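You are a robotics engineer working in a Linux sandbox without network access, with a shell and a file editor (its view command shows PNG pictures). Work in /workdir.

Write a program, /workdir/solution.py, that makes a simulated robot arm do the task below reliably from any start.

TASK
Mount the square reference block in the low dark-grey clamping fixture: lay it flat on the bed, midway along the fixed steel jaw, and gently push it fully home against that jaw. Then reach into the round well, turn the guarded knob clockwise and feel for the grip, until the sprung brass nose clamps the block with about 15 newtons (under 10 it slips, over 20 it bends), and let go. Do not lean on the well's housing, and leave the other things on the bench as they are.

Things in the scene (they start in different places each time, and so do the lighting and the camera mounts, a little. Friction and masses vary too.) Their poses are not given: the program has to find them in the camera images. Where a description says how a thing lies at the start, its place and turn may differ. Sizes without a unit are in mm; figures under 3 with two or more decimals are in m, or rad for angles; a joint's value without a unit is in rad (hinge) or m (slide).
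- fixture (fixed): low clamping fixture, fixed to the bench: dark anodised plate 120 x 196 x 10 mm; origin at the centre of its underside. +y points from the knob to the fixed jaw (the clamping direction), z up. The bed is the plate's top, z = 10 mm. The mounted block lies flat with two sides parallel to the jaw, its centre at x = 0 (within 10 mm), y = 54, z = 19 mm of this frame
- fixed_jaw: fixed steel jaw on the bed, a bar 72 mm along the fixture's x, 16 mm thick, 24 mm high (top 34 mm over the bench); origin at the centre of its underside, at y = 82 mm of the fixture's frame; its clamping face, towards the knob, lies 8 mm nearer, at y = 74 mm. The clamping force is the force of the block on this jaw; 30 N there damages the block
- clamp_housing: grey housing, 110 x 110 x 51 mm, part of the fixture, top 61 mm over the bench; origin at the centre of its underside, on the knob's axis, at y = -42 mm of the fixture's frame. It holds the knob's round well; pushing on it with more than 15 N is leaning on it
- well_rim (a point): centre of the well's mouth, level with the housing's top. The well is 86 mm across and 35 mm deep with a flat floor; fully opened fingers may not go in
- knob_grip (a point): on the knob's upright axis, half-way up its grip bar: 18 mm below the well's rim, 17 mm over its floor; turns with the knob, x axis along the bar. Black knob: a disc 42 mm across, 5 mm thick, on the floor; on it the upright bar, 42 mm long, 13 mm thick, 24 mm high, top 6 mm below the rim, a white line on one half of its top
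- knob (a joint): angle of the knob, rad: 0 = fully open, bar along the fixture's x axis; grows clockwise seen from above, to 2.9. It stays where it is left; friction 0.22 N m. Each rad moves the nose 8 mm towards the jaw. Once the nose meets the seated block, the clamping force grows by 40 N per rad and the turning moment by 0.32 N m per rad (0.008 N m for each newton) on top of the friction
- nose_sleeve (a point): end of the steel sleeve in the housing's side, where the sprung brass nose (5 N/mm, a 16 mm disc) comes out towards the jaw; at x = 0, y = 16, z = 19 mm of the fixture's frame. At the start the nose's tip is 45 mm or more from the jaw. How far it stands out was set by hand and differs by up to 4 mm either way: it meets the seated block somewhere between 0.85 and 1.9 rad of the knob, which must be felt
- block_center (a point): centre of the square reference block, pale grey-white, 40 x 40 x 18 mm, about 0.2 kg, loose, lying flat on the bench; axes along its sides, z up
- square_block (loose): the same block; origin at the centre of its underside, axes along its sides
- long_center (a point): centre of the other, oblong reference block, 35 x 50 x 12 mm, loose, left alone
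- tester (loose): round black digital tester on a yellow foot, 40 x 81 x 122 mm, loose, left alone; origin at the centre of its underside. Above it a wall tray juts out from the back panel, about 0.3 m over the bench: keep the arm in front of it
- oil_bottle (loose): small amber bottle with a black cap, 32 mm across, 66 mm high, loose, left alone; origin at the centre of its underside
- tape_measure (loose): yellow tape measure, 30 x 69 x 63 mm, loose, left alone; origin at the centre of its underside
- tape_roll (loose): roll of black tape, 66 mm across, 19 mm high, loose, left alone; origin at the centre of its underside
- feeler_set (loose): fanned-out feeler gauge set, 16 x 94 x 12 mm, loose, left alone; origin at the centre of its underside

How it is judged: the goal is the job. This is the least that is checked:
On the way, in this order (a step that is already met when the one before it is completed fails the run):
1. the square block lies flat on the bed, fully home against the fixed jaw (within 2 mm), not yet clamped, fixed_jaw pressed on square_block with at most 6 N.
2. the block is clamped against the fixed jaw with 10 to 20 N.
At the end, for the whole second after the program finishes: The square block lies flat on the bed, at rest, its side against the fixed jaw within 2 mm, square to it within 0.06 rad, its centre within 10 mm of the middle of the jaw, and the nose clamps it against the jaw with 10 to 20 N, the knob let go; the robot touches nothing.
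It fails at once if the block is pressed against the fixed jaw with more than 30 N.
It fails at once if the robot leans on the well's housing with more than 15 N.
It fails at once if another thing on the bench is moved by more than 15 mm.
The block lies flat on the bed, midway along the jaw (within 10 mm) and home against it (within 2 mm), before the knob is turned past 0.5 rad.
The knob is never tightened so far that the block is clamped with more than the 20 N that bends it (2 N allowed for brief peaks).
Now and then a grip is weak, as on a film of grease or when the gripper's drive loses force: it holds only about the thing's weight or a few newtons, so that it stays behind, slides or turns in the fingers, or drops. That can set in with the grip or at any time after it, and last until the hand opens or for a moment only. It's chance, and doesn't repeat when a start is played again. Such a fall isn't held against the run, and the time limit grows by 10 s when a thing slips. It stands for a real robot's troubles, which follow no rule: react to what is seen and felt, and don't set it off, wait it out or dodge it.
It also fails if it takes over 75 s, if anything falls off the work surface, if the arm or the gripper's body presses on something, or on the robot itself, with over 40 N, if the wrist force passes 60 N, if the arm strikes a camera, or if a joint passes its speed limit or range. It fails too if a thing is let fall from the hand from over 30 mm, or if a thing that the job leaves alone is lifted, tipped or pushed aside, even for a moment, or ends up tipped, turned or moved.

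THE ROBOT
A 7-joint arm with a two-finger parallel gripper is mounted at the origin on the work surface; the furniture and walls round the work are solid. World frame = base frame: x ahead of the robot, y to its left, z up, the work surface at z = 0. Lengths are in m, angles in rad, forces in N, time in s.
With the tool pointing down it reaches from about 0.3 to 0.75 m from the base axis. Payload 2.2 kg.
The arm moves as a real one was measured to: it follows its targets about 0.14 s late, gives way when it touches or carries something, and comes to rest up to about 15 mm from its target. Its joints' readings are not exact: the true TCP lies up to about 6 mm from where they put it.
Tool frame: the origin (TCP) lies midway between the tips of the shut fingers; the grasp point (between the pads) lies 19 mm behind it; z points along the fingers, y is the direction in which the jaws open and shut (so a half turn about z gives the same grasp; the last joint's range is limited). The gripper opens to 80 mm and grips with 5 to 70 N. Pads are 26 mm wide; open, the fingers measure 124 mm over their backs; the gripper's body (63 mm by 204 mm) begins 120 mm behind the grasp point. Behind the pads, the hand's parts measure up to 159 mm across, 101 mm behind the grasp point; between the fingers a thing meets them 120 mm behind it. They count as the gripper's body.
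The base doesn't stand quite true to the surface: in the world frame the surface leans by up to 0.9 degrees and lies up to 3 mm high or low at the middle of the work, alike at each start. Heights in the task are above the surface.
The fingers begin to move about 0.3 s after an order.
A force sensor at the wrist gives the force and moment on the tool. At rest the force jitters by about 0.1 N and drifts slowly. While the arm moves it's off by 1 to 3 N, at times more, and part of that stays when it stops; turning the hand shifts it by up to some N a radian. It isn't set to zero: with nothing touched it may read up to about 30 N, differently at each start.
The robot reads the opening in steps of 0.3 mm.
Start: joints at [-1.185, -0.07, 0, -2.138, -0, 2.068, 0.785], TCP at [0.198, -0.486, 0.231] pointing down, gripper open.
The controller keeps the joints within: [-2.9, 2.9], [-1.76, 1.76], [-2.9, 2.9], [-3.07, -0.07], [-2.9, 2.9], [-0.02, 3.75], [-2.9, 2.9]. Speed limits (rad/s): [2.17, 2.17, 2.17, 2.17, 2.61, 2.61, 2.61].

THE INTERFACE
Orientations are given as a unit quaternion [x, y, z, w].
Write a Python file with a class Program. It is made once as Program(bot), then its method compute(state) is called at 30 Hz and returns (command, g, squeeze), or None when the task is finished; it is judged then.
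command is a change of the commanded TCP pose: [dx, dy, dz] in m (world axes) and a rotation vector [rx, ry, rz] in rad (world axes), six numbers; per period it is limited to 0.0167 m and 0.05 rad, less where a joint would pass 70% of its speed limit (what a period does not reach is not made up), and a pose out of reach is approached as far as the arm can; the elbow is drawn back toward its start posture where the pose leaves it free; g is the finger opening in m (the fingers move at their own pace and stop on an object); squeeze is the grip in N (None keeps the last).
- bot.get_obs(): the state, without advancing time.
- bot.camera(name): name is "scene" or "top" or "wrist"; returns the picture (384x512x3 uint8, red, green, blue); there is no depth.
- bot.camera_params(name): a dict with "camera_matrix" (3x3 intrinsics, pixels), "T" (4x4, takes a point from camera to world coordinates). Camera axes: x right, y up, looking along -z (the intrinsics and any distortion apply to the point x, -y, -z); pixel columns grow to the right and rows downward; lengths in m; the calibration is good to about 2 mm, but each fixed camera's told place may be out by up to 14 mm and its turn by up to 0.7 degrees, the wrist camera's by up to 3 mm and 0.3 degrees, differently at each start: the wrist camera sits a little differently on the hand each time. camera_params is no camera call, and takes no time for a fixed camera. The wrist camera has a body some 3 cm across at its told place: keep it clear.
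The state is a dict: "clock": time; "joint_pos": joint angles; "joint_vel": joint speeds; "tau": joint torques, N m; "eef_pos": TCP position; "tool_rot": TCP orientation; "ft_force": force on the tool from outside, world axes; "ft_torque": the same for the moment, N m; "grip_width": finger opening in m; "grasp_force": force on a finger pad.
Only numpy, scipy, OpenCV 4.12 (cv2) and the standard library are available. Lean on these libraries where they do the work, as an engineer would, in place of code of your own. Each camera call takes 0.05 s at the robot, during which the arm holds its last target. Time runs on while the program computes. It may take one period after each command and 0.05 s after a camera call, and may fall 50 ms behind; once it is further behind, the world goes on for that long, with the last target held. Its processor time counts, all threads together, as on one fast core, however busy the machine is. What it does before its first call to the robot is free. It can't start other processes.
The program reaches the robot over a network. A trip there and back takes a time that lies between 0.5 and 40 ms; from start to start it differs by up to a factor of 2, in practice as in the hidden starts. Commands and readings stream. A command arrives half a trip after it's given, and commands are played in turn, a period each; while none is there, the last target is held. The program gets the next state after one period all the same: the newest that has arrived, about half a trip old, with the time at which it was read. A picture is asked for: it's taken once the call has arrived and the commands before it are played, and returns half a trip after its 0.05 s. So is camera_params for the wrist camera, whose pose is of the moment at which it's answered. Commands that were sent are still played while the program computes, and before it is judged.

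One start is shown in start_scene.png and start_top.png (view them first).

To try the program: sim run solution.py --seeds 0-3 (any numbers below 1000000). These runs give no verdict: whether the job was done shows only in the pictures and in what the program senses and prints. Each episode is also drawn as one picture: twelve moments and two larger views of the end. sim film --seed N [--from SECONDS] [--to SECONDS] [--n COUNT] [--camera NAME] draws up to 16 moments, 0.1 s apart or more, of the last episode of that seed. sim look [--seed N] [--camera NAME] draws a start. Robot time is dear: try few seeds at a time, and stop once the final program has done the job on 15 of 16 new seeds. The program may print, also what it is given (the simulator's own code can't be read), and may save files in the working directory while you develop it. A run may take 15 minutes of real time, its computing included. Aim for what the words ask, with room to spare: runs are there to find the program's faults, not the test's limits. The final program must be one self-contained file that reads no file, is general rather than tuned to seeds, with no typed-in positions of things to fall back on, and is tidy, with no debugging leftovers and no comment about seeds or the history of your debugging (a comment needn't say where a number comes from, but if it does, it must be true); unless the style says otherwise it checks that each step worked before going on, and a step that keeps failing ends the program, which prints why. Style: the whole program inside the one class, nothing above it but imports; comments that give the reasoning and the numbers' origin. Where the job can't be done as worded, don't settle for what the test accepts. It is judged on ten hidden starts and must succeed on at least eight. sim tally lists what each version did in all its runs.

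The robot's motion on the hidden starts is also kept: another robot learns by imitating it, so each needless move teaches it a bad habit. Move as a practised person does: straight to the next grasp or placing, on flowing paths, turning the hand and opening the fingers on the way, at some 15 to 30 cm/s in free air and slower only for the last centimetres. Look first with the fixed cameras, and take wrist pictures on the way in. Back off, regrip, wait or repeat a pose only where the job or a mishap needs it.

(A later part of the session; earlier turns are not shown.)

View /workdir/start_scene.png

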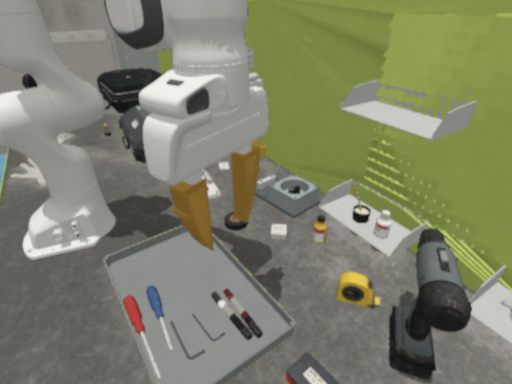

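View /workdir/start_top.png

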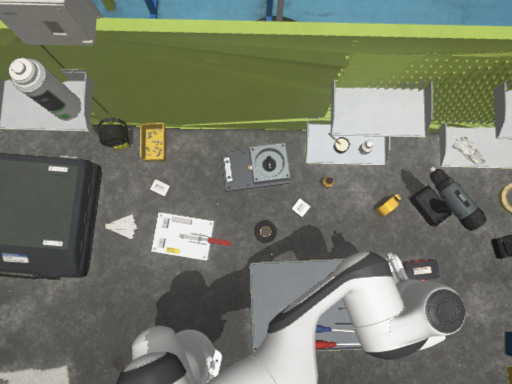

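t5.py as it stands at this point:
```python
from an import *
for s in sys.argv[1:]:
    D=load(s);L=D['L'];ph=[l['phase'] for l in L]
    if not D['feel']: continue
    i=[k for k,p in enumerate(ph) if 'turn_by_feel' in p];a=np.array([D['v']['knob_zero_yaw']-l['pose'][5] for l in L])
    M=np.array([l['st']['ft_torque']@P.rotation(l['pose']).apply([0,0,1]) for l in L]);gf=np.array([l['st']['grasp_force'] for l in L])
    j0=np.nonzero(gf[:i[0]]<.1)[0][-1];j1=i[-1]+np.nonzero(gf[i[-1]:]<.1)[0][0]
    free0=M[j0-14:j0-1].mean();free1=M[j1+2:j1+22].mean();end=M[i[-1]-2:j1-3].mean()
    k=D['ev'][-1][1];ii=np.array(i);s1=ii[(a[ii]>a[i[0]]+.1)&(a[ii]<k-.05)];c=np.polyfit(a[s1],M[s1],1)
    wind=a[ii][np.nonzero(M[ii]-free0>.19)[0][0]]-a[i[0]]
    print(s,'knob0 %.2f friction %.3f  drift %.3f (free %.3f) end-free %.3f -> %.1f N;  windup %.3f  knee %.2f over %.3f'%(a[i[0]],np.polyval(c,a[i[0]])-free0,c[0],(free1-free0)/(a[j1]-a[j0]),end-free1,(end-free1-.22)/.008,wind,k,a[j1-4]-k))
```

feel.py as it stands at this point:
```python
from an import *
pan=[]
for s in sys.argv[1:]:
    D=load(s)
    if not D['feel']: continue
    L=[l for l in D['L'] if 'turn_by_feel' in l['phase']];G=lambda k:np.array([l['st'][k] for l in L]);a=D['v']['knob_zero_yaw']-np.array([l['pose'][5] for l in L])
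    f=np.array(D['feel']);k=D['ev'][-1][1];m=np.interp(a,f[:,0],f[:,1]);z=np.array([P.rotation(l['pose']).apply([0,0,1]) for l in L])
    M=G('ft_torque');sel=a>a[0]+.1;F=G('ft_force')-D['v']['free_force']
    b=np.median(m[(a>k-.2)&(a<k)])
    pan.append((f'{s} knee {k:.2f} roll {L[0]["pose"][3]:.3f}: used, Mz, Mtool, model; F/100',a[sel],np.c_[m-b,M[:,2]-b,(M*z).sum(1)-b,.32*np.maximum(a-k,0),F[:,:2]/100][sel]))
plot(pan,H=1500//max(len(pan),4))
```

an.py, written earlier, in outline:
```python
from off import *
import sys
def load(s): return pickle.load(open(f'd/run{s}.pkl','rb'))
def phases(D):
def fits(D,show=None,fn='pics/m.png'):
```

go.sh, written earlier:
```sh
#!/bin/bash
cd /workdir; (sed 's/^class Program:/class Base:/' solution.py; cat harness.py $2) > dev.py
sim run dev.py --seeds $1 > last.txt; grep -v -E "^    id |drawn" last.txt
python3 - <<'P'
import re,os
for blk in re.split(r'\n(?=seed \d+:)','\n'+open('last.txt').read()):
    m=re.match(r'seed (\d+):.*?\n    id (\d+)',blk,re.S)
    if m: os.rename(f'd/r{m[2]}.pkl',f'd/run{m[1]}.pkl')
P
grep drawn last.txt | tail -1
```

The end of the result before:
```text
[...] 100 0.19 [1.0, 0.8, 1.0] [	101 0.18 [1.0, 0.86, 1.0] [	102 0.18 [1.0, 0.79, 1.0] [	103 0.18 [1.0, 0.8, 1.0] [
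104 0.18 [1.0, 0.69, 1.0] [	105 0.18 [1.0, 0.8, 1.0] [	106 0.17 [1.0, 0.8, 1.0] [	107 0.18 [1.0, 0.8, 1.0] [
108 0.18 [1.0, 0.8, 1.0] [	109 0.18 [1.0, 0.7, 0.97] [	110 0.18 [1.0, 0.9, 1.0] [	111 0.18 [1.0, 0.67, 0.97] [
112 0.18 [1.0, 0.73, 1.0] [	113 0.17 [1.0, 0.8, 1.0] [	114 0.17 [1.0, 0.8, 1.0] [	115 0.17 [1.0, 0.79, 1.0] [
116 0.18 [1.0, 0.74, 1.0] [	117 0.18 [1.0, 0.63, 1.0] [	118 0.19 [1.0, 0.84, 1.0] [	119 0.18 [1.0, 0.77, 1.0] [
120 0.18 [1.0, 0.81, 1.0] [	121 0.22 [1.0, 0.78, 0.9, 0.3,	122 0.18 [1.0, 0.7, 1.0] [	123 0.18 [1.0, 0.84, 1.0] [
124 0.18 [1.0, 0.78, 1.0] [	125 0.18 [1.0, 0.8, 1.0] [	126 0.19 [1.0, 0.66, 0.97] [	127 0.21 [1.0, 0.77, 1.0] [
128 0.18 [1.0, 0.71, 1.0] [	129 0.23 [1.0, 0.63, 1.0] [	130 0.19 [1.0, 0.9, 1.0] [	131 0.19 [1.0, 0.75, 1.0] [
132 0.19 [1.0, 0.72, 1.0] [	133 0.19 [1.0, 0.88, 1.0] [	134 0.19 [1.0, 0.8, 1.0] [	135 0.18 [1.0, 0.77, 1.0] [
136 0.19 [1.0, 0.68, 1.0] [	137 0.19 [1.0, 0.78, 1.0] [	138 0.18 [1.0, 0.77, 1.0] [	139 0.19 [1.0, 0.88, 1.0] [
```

```bash
cd /workdir; ./go.sh 3,1,5,113,119,132; python3 t5.py 3 1 5 113 119 132; python3 an.py 3 | cut -c1-170
```

View /workdir/pics/p.png

```text
seed 3: ran (19.98 s, 0.07 s of it while the program computed)
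  peaks (forces smoothed over 0.04 s; joint_speed as a share of its limit): {'wrist_N': 10.48, 'joint_speed': 0.46}
  printed:
    Contact at 1.19 rad; clamped with 14.8 N by angle, 13.0 N by moment.
seed 1: ran (20.93 s, 0.07 s of it while the program computed)
  peaks (forces smoothed over 0.04 s; joint_speed as a share of its limit): {'wrist_N': 4.13, 'joint_speed': 0.39}
  printed:
    Contact at 1.60 rad; clamped with 14.8 N by angle, 11.9 N by moment.
seed 5: ran (32.71 s, 0.2 s of it while the program computed)
  peaks (forces smoothed over 0.04 s; joint_speed as a share of its limit): {'wrist_N': 11.3, 'joint_speed': 0.55}
  printed:
    The block is not seated: taking it again.
    The block is not seated: taking it again.
    The block is not seated: taking it again.
    The block is not seated: taking it again.
    Stopped: the block was not seated in four tries.
seed 113: ran (20.72 s, 0.14 s of it while the program computed)
  peaks (forces smoothed over 0.04 s; joint_speed as a share of its limit): {'wrist_N': 4.63, 'joint_speed': 0.5}
  printed:
    Contact at 1.70 rad; clamped with 14.6 N by angle, 13.1 N by moment.
seed 119: ran (20.16 s, 0.07 s of it while the program computed)
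  peaks (forces smoothed over 0.04 s; joint_speed as a share of its limit): {'wrist_N': 3.91, 'joint_speed': 0.52}
  printed:
    Contact at 1.26 rad; clamped with 14.7 N by angle, 14.2 N by moment.
seed 132: ran (20.52 s, 0.12 s of it while the program computed)
  peaks (forces smoothed over 0.04 s; joint_speed as a share of its limit): {'wrist_N': 3.78, 'joint_speed': 0.6}
  printed:
    Contact at 1.39 rad; clamped with 14.9 N by angle, 12.5 N by moment.
6 run
seed 132 drawn, picture: /workdir/pics/film_38_132.png
3 knob0 0.03 friction 0.234  drift -0.017 (free -0.011) end-free 0.348 -> 16.0 N;  windup 0.008  knee 1.19 over 0.372
1 knob0 0.16 friction 0.213  drift 0.052 (free 0.048) end-free 0.335 -> 14.3 N;  windup 0.003  knee 1.60 over 0.371
113 knob0 0.03 friction 0.274  drift -0.100 (free -0.104) end-free 0.341 -> 15.1 N;  windup 0.006  knee 1.70 over 0.368
119 knob0 0.04 friction 0.228  drift -0.020 (free -0.008) end-free 0.330 -> 13.8 N;  windup 0.008  knee 1.26 over 0.371
132 knob0 0.13 friction 0.245  drift -0.151 (free -0.149) end-free 0.364 -> 18.0 N;  windup 0.014  knee 1.39 over 0.372
0.00  [ 0.1976 -0.4864  0.2313 -0.     -0.0003 -1.185 ]
0.29 pick/wait [ 0.1976 -0.4864  0.2313 -0.     -0.0003 -1.185 ]
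3.72 pick/grip/wait [ 0.5164 -0.491   0.0061 -0.0651 -0.0608  0.8149]
4.35 place/wait [ 0.5158 -0.4917  0.0034 -0.0658 -0.0592  0.8177]
7.12 place/lower_block/wait [ 0.5602  0.0013  0.0816 -0.0007 -0.0599  1.6201]
8.70 place/push_home/wait [ 0.5672  0.0003  0.016  -0.0005 -0.0647  1.6065]
9.90 place/wait [ 0.5678  0.0033  0.0159 -0.0025 -0.0636  1.609 ]
10.33 is_seated/wait [ 0.5681  0.0041  0.0164 -0.0035 -0.067   1.6103]
10.53 enter_well/wait [ 0.5675  0.0048  0.0214 -0.0016 -0.0663  1.6098]
13.38 tighten/grip/wait [ 0.5713 -0.091   0.0406 -0.002  -0.001   3.1493]
14.02 tighten/turn_by_feel [ 0.5713 -0.0916  0.0387  0.0012 -0.0011  3.1516]
17.25 leave_well/release/wait [ 0.5713 -0.0916  0.039  -0.0007  0.0011  1.6186]
17.72 leave_well/wait [ 0.5713 -0.0916  0.039  -0.0007  0.0011  1.6091]
18.65  [ 0.5703 -0.0911  0.0958 -0.0017 -0.0024  1.6126]
0.00 calibrate_wrist_camera 64 [ 0.1968 -0.4876  0.2332  0.0002 -0.     -1.1845] share 1.00 rel 
0.00 find_fixture 128 [ 0.5636 -0.0469  0.0007  0.0002 -0.0003  0.051 ] share 0.68 rel 
0.00 find_block 40 [ 0.5213 -0.4993  0.     -0.0004 -0.      0.8362] share 1.00 rel 
2.72 find_block 40 [ 0.5161 -0.4912 -0.0031  0.0001 -0.      0.8177] share 1.00 rel [ 0.0079  0.0026 -0.1018  0.0871  0.0841 -0.0012]
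7.20 refit_fixture 128 [ 0.5691 -0.0495 -0.0005  0.0068 -0.0016  0.039 ] share 0.77 rel 
7.20 look_at_fixture 20 [ 0.5599  0.0019  0.0772 -0.0005 -0.001   1.62  ] share 1.00 rel 
10.62 refit_fixture 128 [ 0.5692 -0.0492 -0.      0.0069 -0.0017  0.0402] share 0.57 rel 
10.62 is_seated 30 [ 0.5675  0.0045  0.0101  0.0067 -0.0013  0.0397] share 1.00 rel 
0.030000000000000193
```

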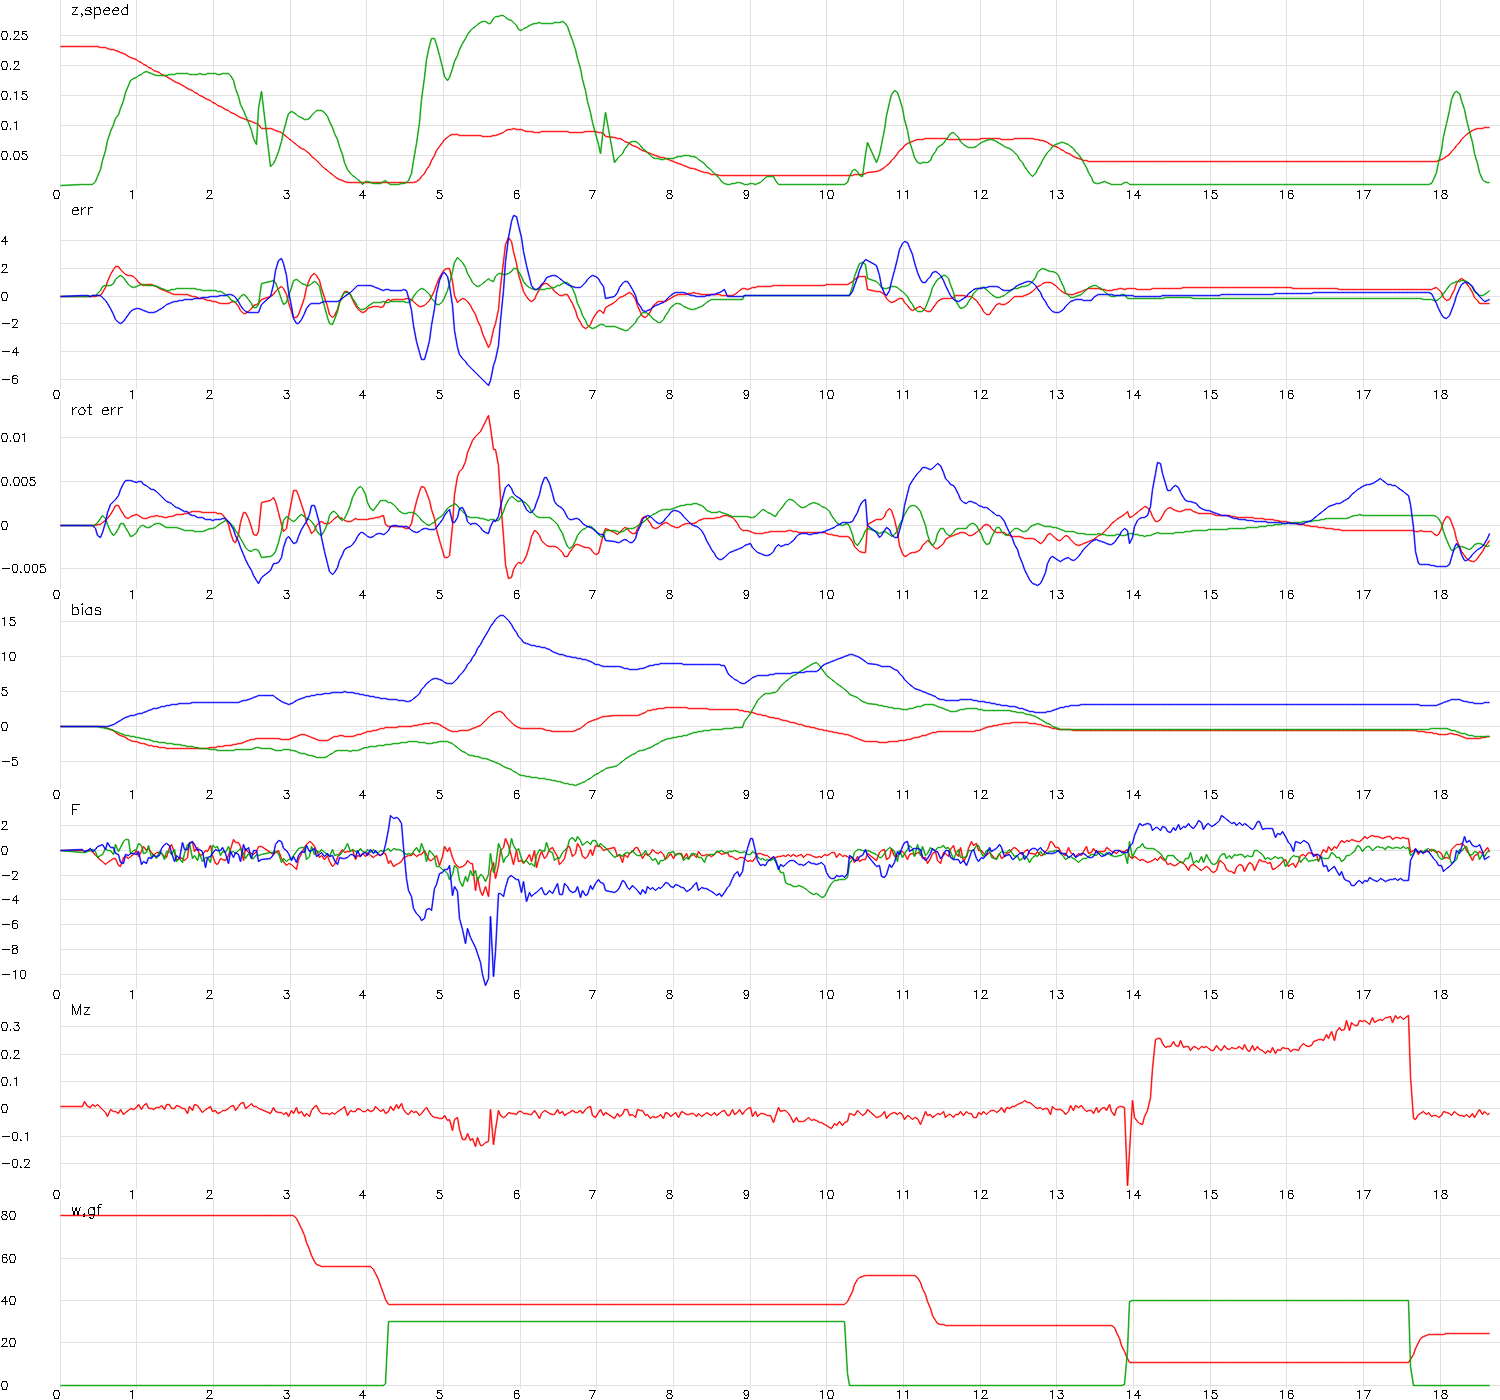

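```bash
cd /workdir; python3 an.py 5 0 14 | cut -c1-170 | grep -v "^[2-3][0-9]\."; cp pics/p.png pics/p0.png; python3 feel.py 3 1 113 119 132; python3 - <<'E'
from an import *
D=load(3)
for l in D['L']:
    if 4.8<l['st']['clock']<6 and int(l['st']['clock']*30)%3==0: print(round(l['st']['clock'],2),l['pose'],round(P.clearance(l['pose'][None]),4),l['st']['ft_force']-D['L'][0]['st']['ft_force'],l['st']['ft_torque']-D['L'][140]['st']['ft_torque'])
E
```

View /workdir/pics/m.png

View /workdir/pics/p.png

```text
0.00  [ 0.1976 -0.4864  0.2313 -0.     -0.0003 -1.185 ]
0.30 pick/wait [ 0.1976 -0.4864  0.2313 -0.     -0.0003 -1.185 ]
4.25 pick/grip/wait [0.5171 0.0312 0.0049 0.003  0.0003 0.7877]
4.88 place/wait [ 0.5175  0.0304  0.0021 -0.0014  0.0025  0.7858]
6.38 place/lower_block/wait [ 0.5506 -0.0754  0.0816  0.002   0.0009  1.4275]
7.97 place/push_home/wait [ 0.5527 -0.0796  0.014   0.0008  0.007   1.4345]
9.60 place/wait [ 0.5535 -0.0775  0.0125 -0.0013  0.0108  1.4361]
10.03 is_seated/wait [ 0.5535 -0.0772  0.0128 -0.0012  0.0085  1.4321]
10.23 pick/wait [ 0.553  -0.0761  0.0176  0.0009  0.0087  1.433 ]
11.82 pick/grip/wait [ 0.552  -0.0776  0.0104  0.0012 -0.002   1.4356]
12.46 place/wait [ 0.5522 -0.0777  0.0114  0.0012 -0.0018  1.4357]
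13.29 place/lower_block/wait [ 0.5513 -0.0764  0.0819  0.002   0.0021  1.4333]
14.87 place/push_home/wait [ 0.5525 -0.0794  0.0156  0.0005  0.0008  1.4329]
16.63 place/wait [ 0.5529 -0.0776  0.0115 -0.0013  0.0019  1.4375]
17.07 is_seated/wait [ 0.5529 -0.0776  0.0115 -0.0013  0.002   1.4375]
17.27 pick/wait [ 0.5528 -0.0771  0.0148 -0.0006  0.0021  1.4386]
18.87 pick/grip/wait [ 0.5515 -0.0782  0.0103  0.001   0.0005  1.437 ]
19.50 place/wait [ 0.5517 -0.0783  0.0114  0.0006  0.0005  1.437 ]
0.00 calibrate_wrist_camera 64 [ 0.1968 -0.4899  0.2313 -0.0009 -0.     -1.1869] share 1.00 rel 
0.00 find_fixture 128 [ 0.544  -0.1279  0.0001  0.      0.     -0.1396] share 0.84 rel 
0.00 find_block 40 [ 0.5167  0.033   0.     -0.     -0.0001  0.7851] share 1.00 rel 
3.25 find_block 40 [ 0.518   0.0311 -0.0016 -0.      0.0002  0.7882] share 1.00 rel [ 0.0021 -0.0019 -0.099  -0.0028  0.0008  0.0107]
6.47 refit_fixture 128 [ 0.5458 -0.1293  0.0003 -0.0048  0.0001 -0.1364] share 0.84 rel 
6.47 look_at_fixture 20 [ 0.5506 -0.0743  0.0786  0.0018 -0.0019  1.4265] share 1.00 rel 
10.31 refit_fixture 128 [ 0.5457 -0.1294  0.0004 -0.0048 -0.0001 -0.1382] share 0.77 rel 
10.31 is_seated 30 [ 0.5527 -0.0815  0.0094 -0.005  -0.0002 -0.1368] share 0.92 rel 
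10.86 find_block 40 [ 0.5516 -0.0853  0.005   0.0001 -0.0003  1.4281] share 0.59 rel [-0.0053  0.0006 -0.0869  0.006  -0.0016 -0.0048]
10.86 find_block 40 [ 0.5526 -0.0781  0.0025  0.0019 -0.     -0.1365] share 1.00 rel [ 0.0019  0.0006 -0.0894  0.0032  0.0058 -1.5694]
13.37 refit_fixture 128 [ 0.5455 -0.1295  0.0005 -0.0049 -0.0002 -0.1361] share 0.84 rel 
13.37 look_at_fixture 20 [ 0.5519 -0.0758  0.0775 -0.0002  0.0058  1.4334] share 1.00 rel 
17.35 refit_fixture 128 [ 0.5458 -0.1292  0.0008 -0.005  -0.0005 -0.1366] share 0.78 rel 
17.35 is_seated 30 [ 0.5521 -0.0814  0.0099 -0.0052 -0.0005 -0.1345] share 0.92 rel 
17.90 find_block 40 [ 0.5492 -0.0896  0.0068 -0.      0.0002  1.1929] share 0.55 rel [-0.0101  0.0023 -0.0849  0.0065 -0.0004 -0.2408]
17.90 find_block 40 [ 0.552  -0.0779  0.0026  0.0001 -0.0016  1.4361] share 1.00 rel [ 0.0019  0.0011 -0.0891  0.0063 -0.0038  0.0023]
0.19000000000000034
4.82 [ 0.5158 -0.491   0.0332 -0.0628 -0.0615  0.8175] 0.0072 [-0.8381 -0.0124 -4.6639] [0.1677 0.1035 0.0111]
4.92 [ 0.5172 -0.4893  0.0575 -0.0658 -0.0609  0.8216] 0.0012 [-0.4351 -1.2632 -2.7341] [ 0.0147  0.0435 -0.0073]
5.02 [ 0.519  -0.4814  0.0764 -0.068  -0.06    0.835 ] -0.0075 [ 0.2814 -1.602  -1.5046] [0. 0. 0.]
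5.12 [ 0.5193 -0.4657  0.0841 -0.0625 -0.0592  0.8568] -0.0099 [-0.5902 -1.9291 -3.6284] [ 0.0776  0.2282 -0.055 ]
5.22 [ 0.5198 -0.4445  0.0837 -0.0537 -0.0594  0.8912] -0.0135 [-1.3845 -2.4542 -5.4768] [ 0.0646  0.2672 -0.0507]
5.32 [ 0.522  -0.4205  0.0831 -0.0483 -0.0602  0.9304] -0.0182 [-0.8488 -2.4897 -6.3322] [ 0.0661  0.3234 -0.0678]
5.42 [ 0.5235 -0.3945  0.0825 -0.0429 -0.0602  0.9738] -0.0221 [-3.2589 -1.6418 -7.8137] [ 0.0396  0.4952 -0.1141]
5.52 [ 0.5246 -0.3676  0.082  -0.0382 -0.0603  1.0167] -0.0212 [ -3.611   -2.0058 -10.0466] [-0.0135  0.5861 -0.109 ]
5.62 [ 0.5263 -0.3404  0.082  -0.0347 -0.0602  1.0608] -0.0209 [-1.7772 -0.2604 -5.3399] [0.133  0.3318 0.0196]
5.72 [ 0.5312 -0.313   0.0844 -0.0355 -0.0602  1.1057] -0.0136 [-1.1853  0.5709 -3.5197] [0.1106 0.0644 0.0164]
5.82 [ 0.5383 -0.2862  0.0905 -0.0433 -0.0583  1.1527] -0.009 [ 0.9582 -0.5411 -2.9568] [ 0.0715 -0.2229 -0.0043]
5.92 [ 0.5402 -0.2589  0.0938 -0.0404 -0.0573  1.1957] 0.0198 [-1.1724  0.388  -2.214 ] [ 0.1167 -0.1028  0.0067]
```

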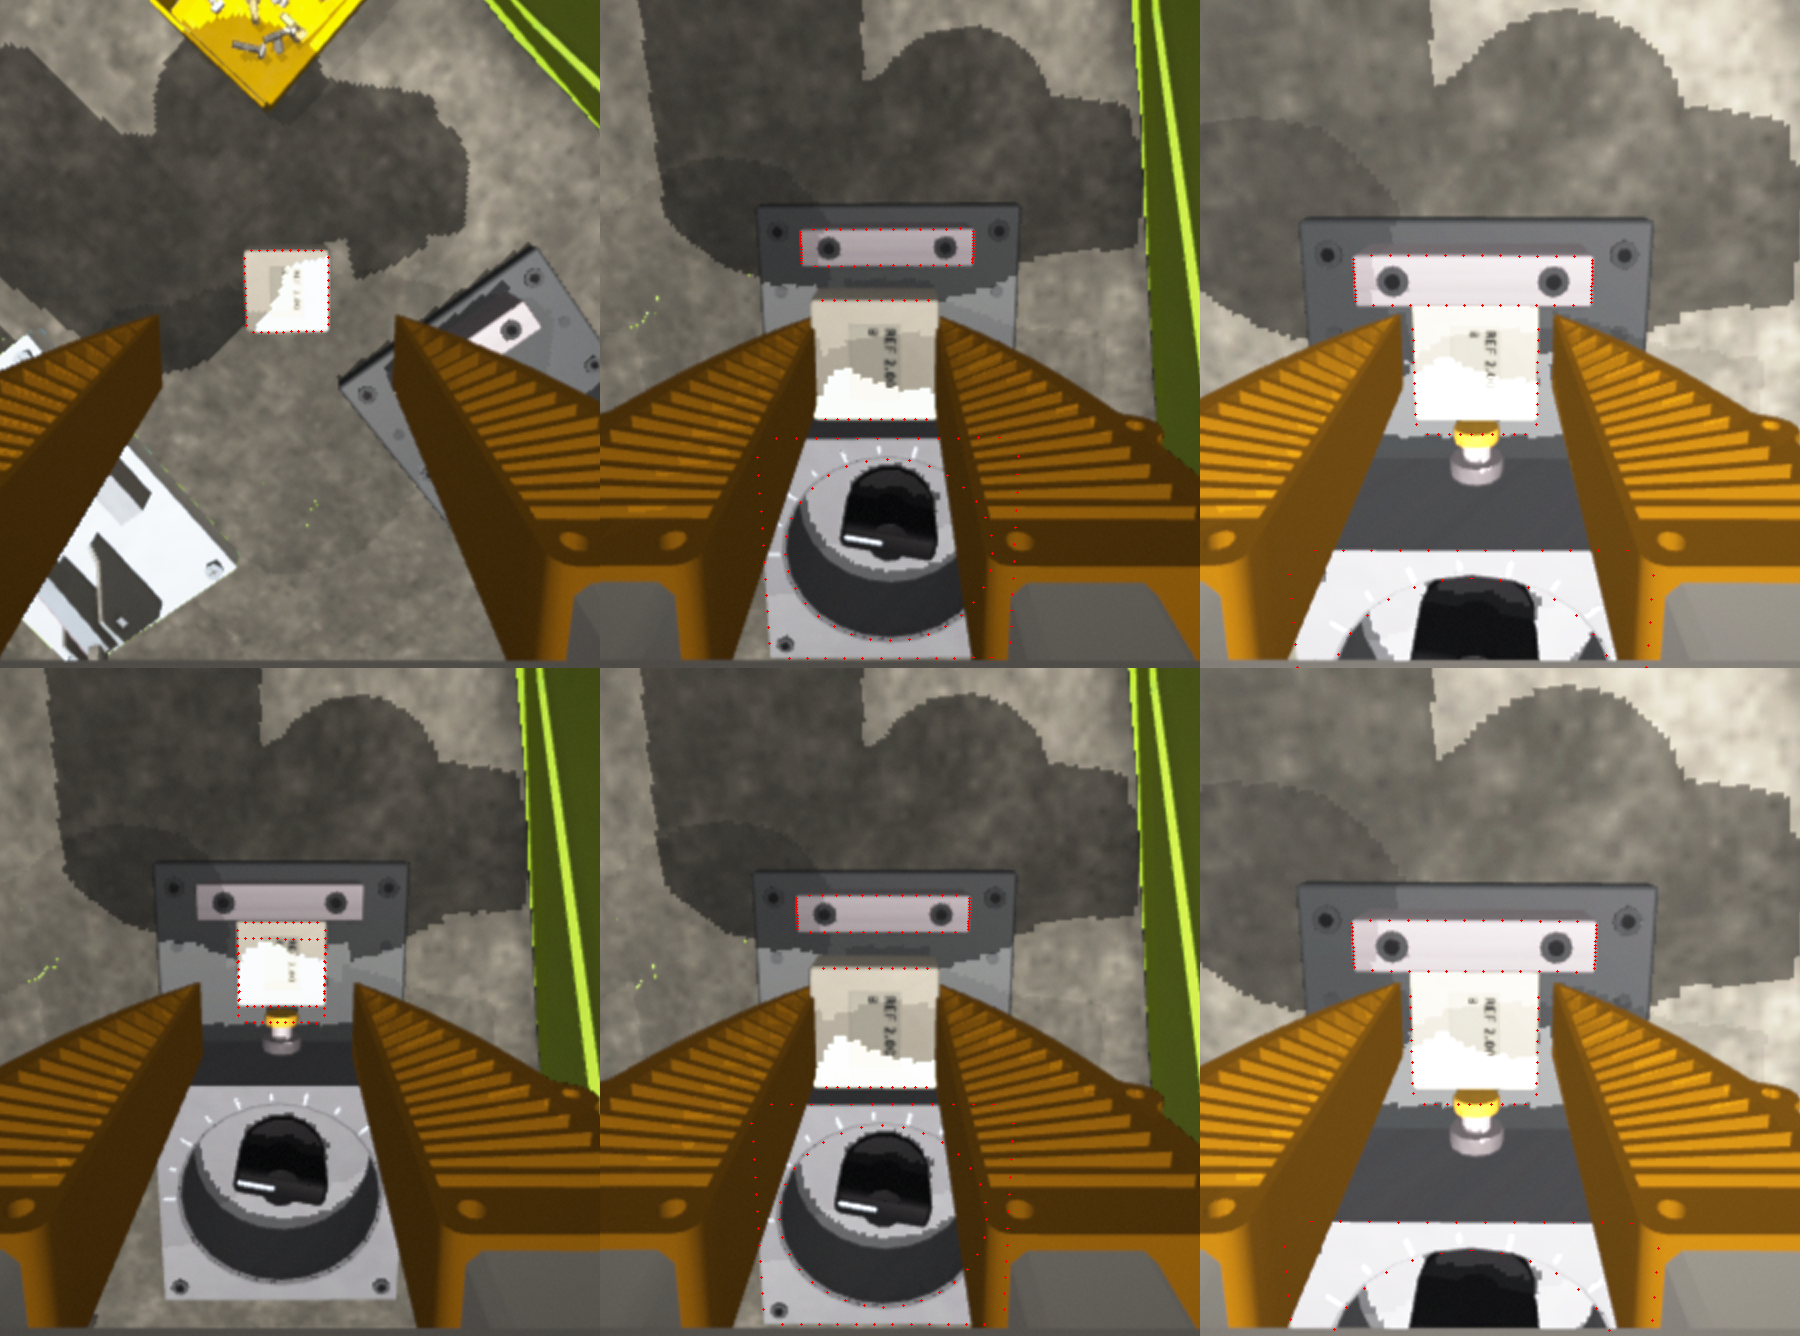

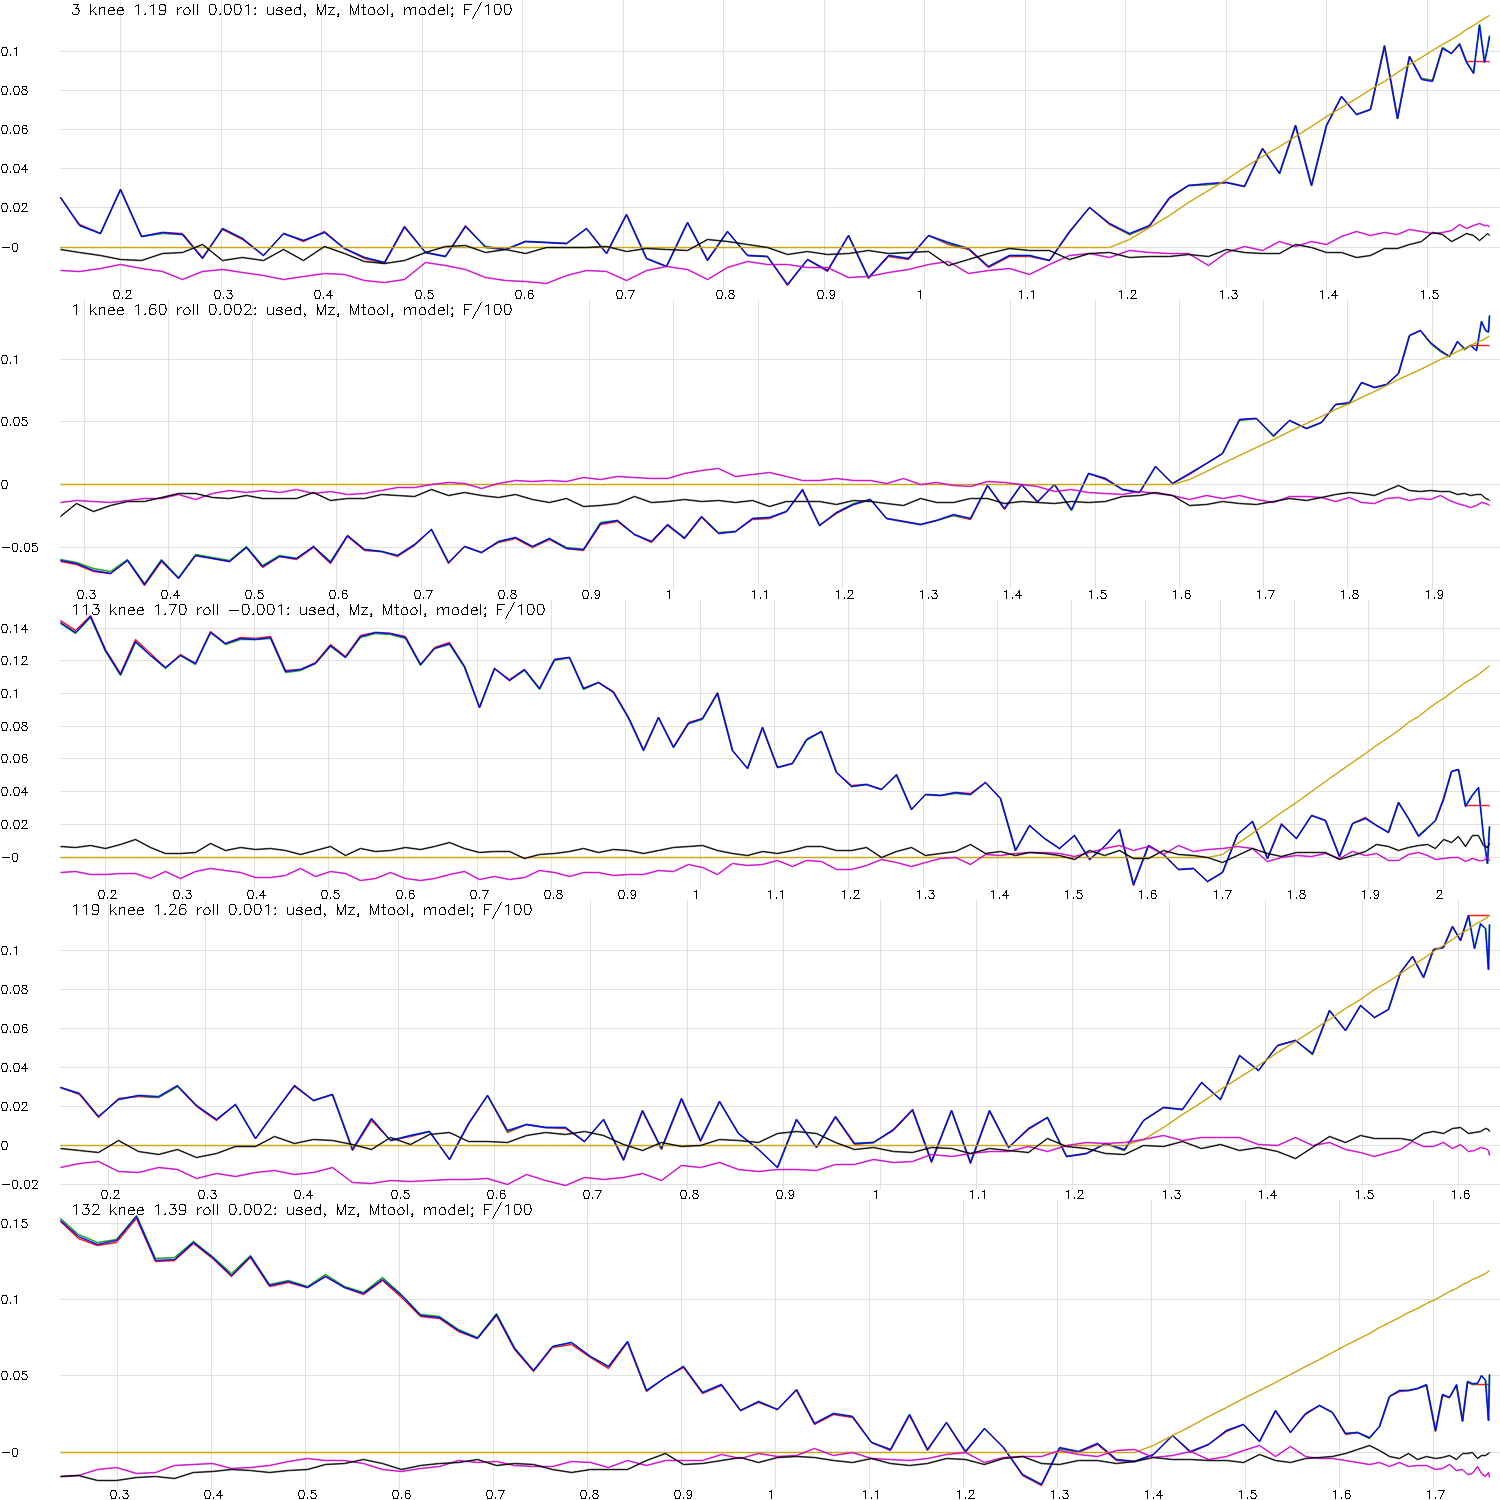

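```bash
cd /workdir; cat > t6.py <<'E'
from an import *
pan=[]
for s in sys.argv[1:]:
    D=load(s);L=D['L'];y=np.array([l['pose'][5] for l in L]);M=np.array([l['st']['ft_torque'][2] for l in L]);k=np.array([('turn_by' in l['phase']) or ('leave_well/rel' in l['phase']) for l in L])
    q7=np.array([l['st']['joint_pos'][6] for l in L])
    free=np.array([not any(w in l['phase'] for w in('turn_by','release','grip','push')) for l in L])
    o=[]
    for nm,A in (('yaw',np.c_[y*0+1,np.cos(y),np.sin(y)]),('q7',np.c_[y*0+1,np.cos(q7),np.sin(q7)]),('yaw2',np.c_[y*0+1,np.cos(y),np.sin(y),np.cos(2*y),np.sin(2*y)]),('q7+lin',np.c_[y*0+1,np.cos(q7),np.sin(q7),q7])):
        c=np.linalg.lstsq(A[free],M[free],rcond=None)[0];o.append((nm,round(float((A@c-M)[free].std()),4)))
    print(s,o)
    pan.append((s,y,np.c_[np.where(k,np.maximum(M-.22,M[free].min()-.05),M)]))
plot(pan,H=250)
E
python3 t6.py 113 132 121 11 1 0
```

View /workdir/pics/p.png

```text
113 [('yaw', 0.0133), ('q7', 0.0278), ('yaw2', 0.0133), ('q7+lin', 0.0237)]
132 [('yaw', 0.012), ('q7', 0.0392), ('yaw2', 0.0119), ('q7+lin', 0.0291)]
121 [('yaw', 0.0237), ('q7', 0.0252), ('yaw2', 0.0235), ('q7+lin', 0.0244)]
11 [('yaw', 0.0144), ('q7', 0.0215), ('yaw2', 0.0144), ('q7+lin', 0.0184)]
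1 [('yaw', 0.0121), ('q7', 0.0198), ('yaw2', 0.0119), ('q7+lin', 0.0196)]
0 [('yaw', 0.0147), ('q7', 0.0146), ('yaw2', 0.0146), ('q7+lin', 0.0146)]
```

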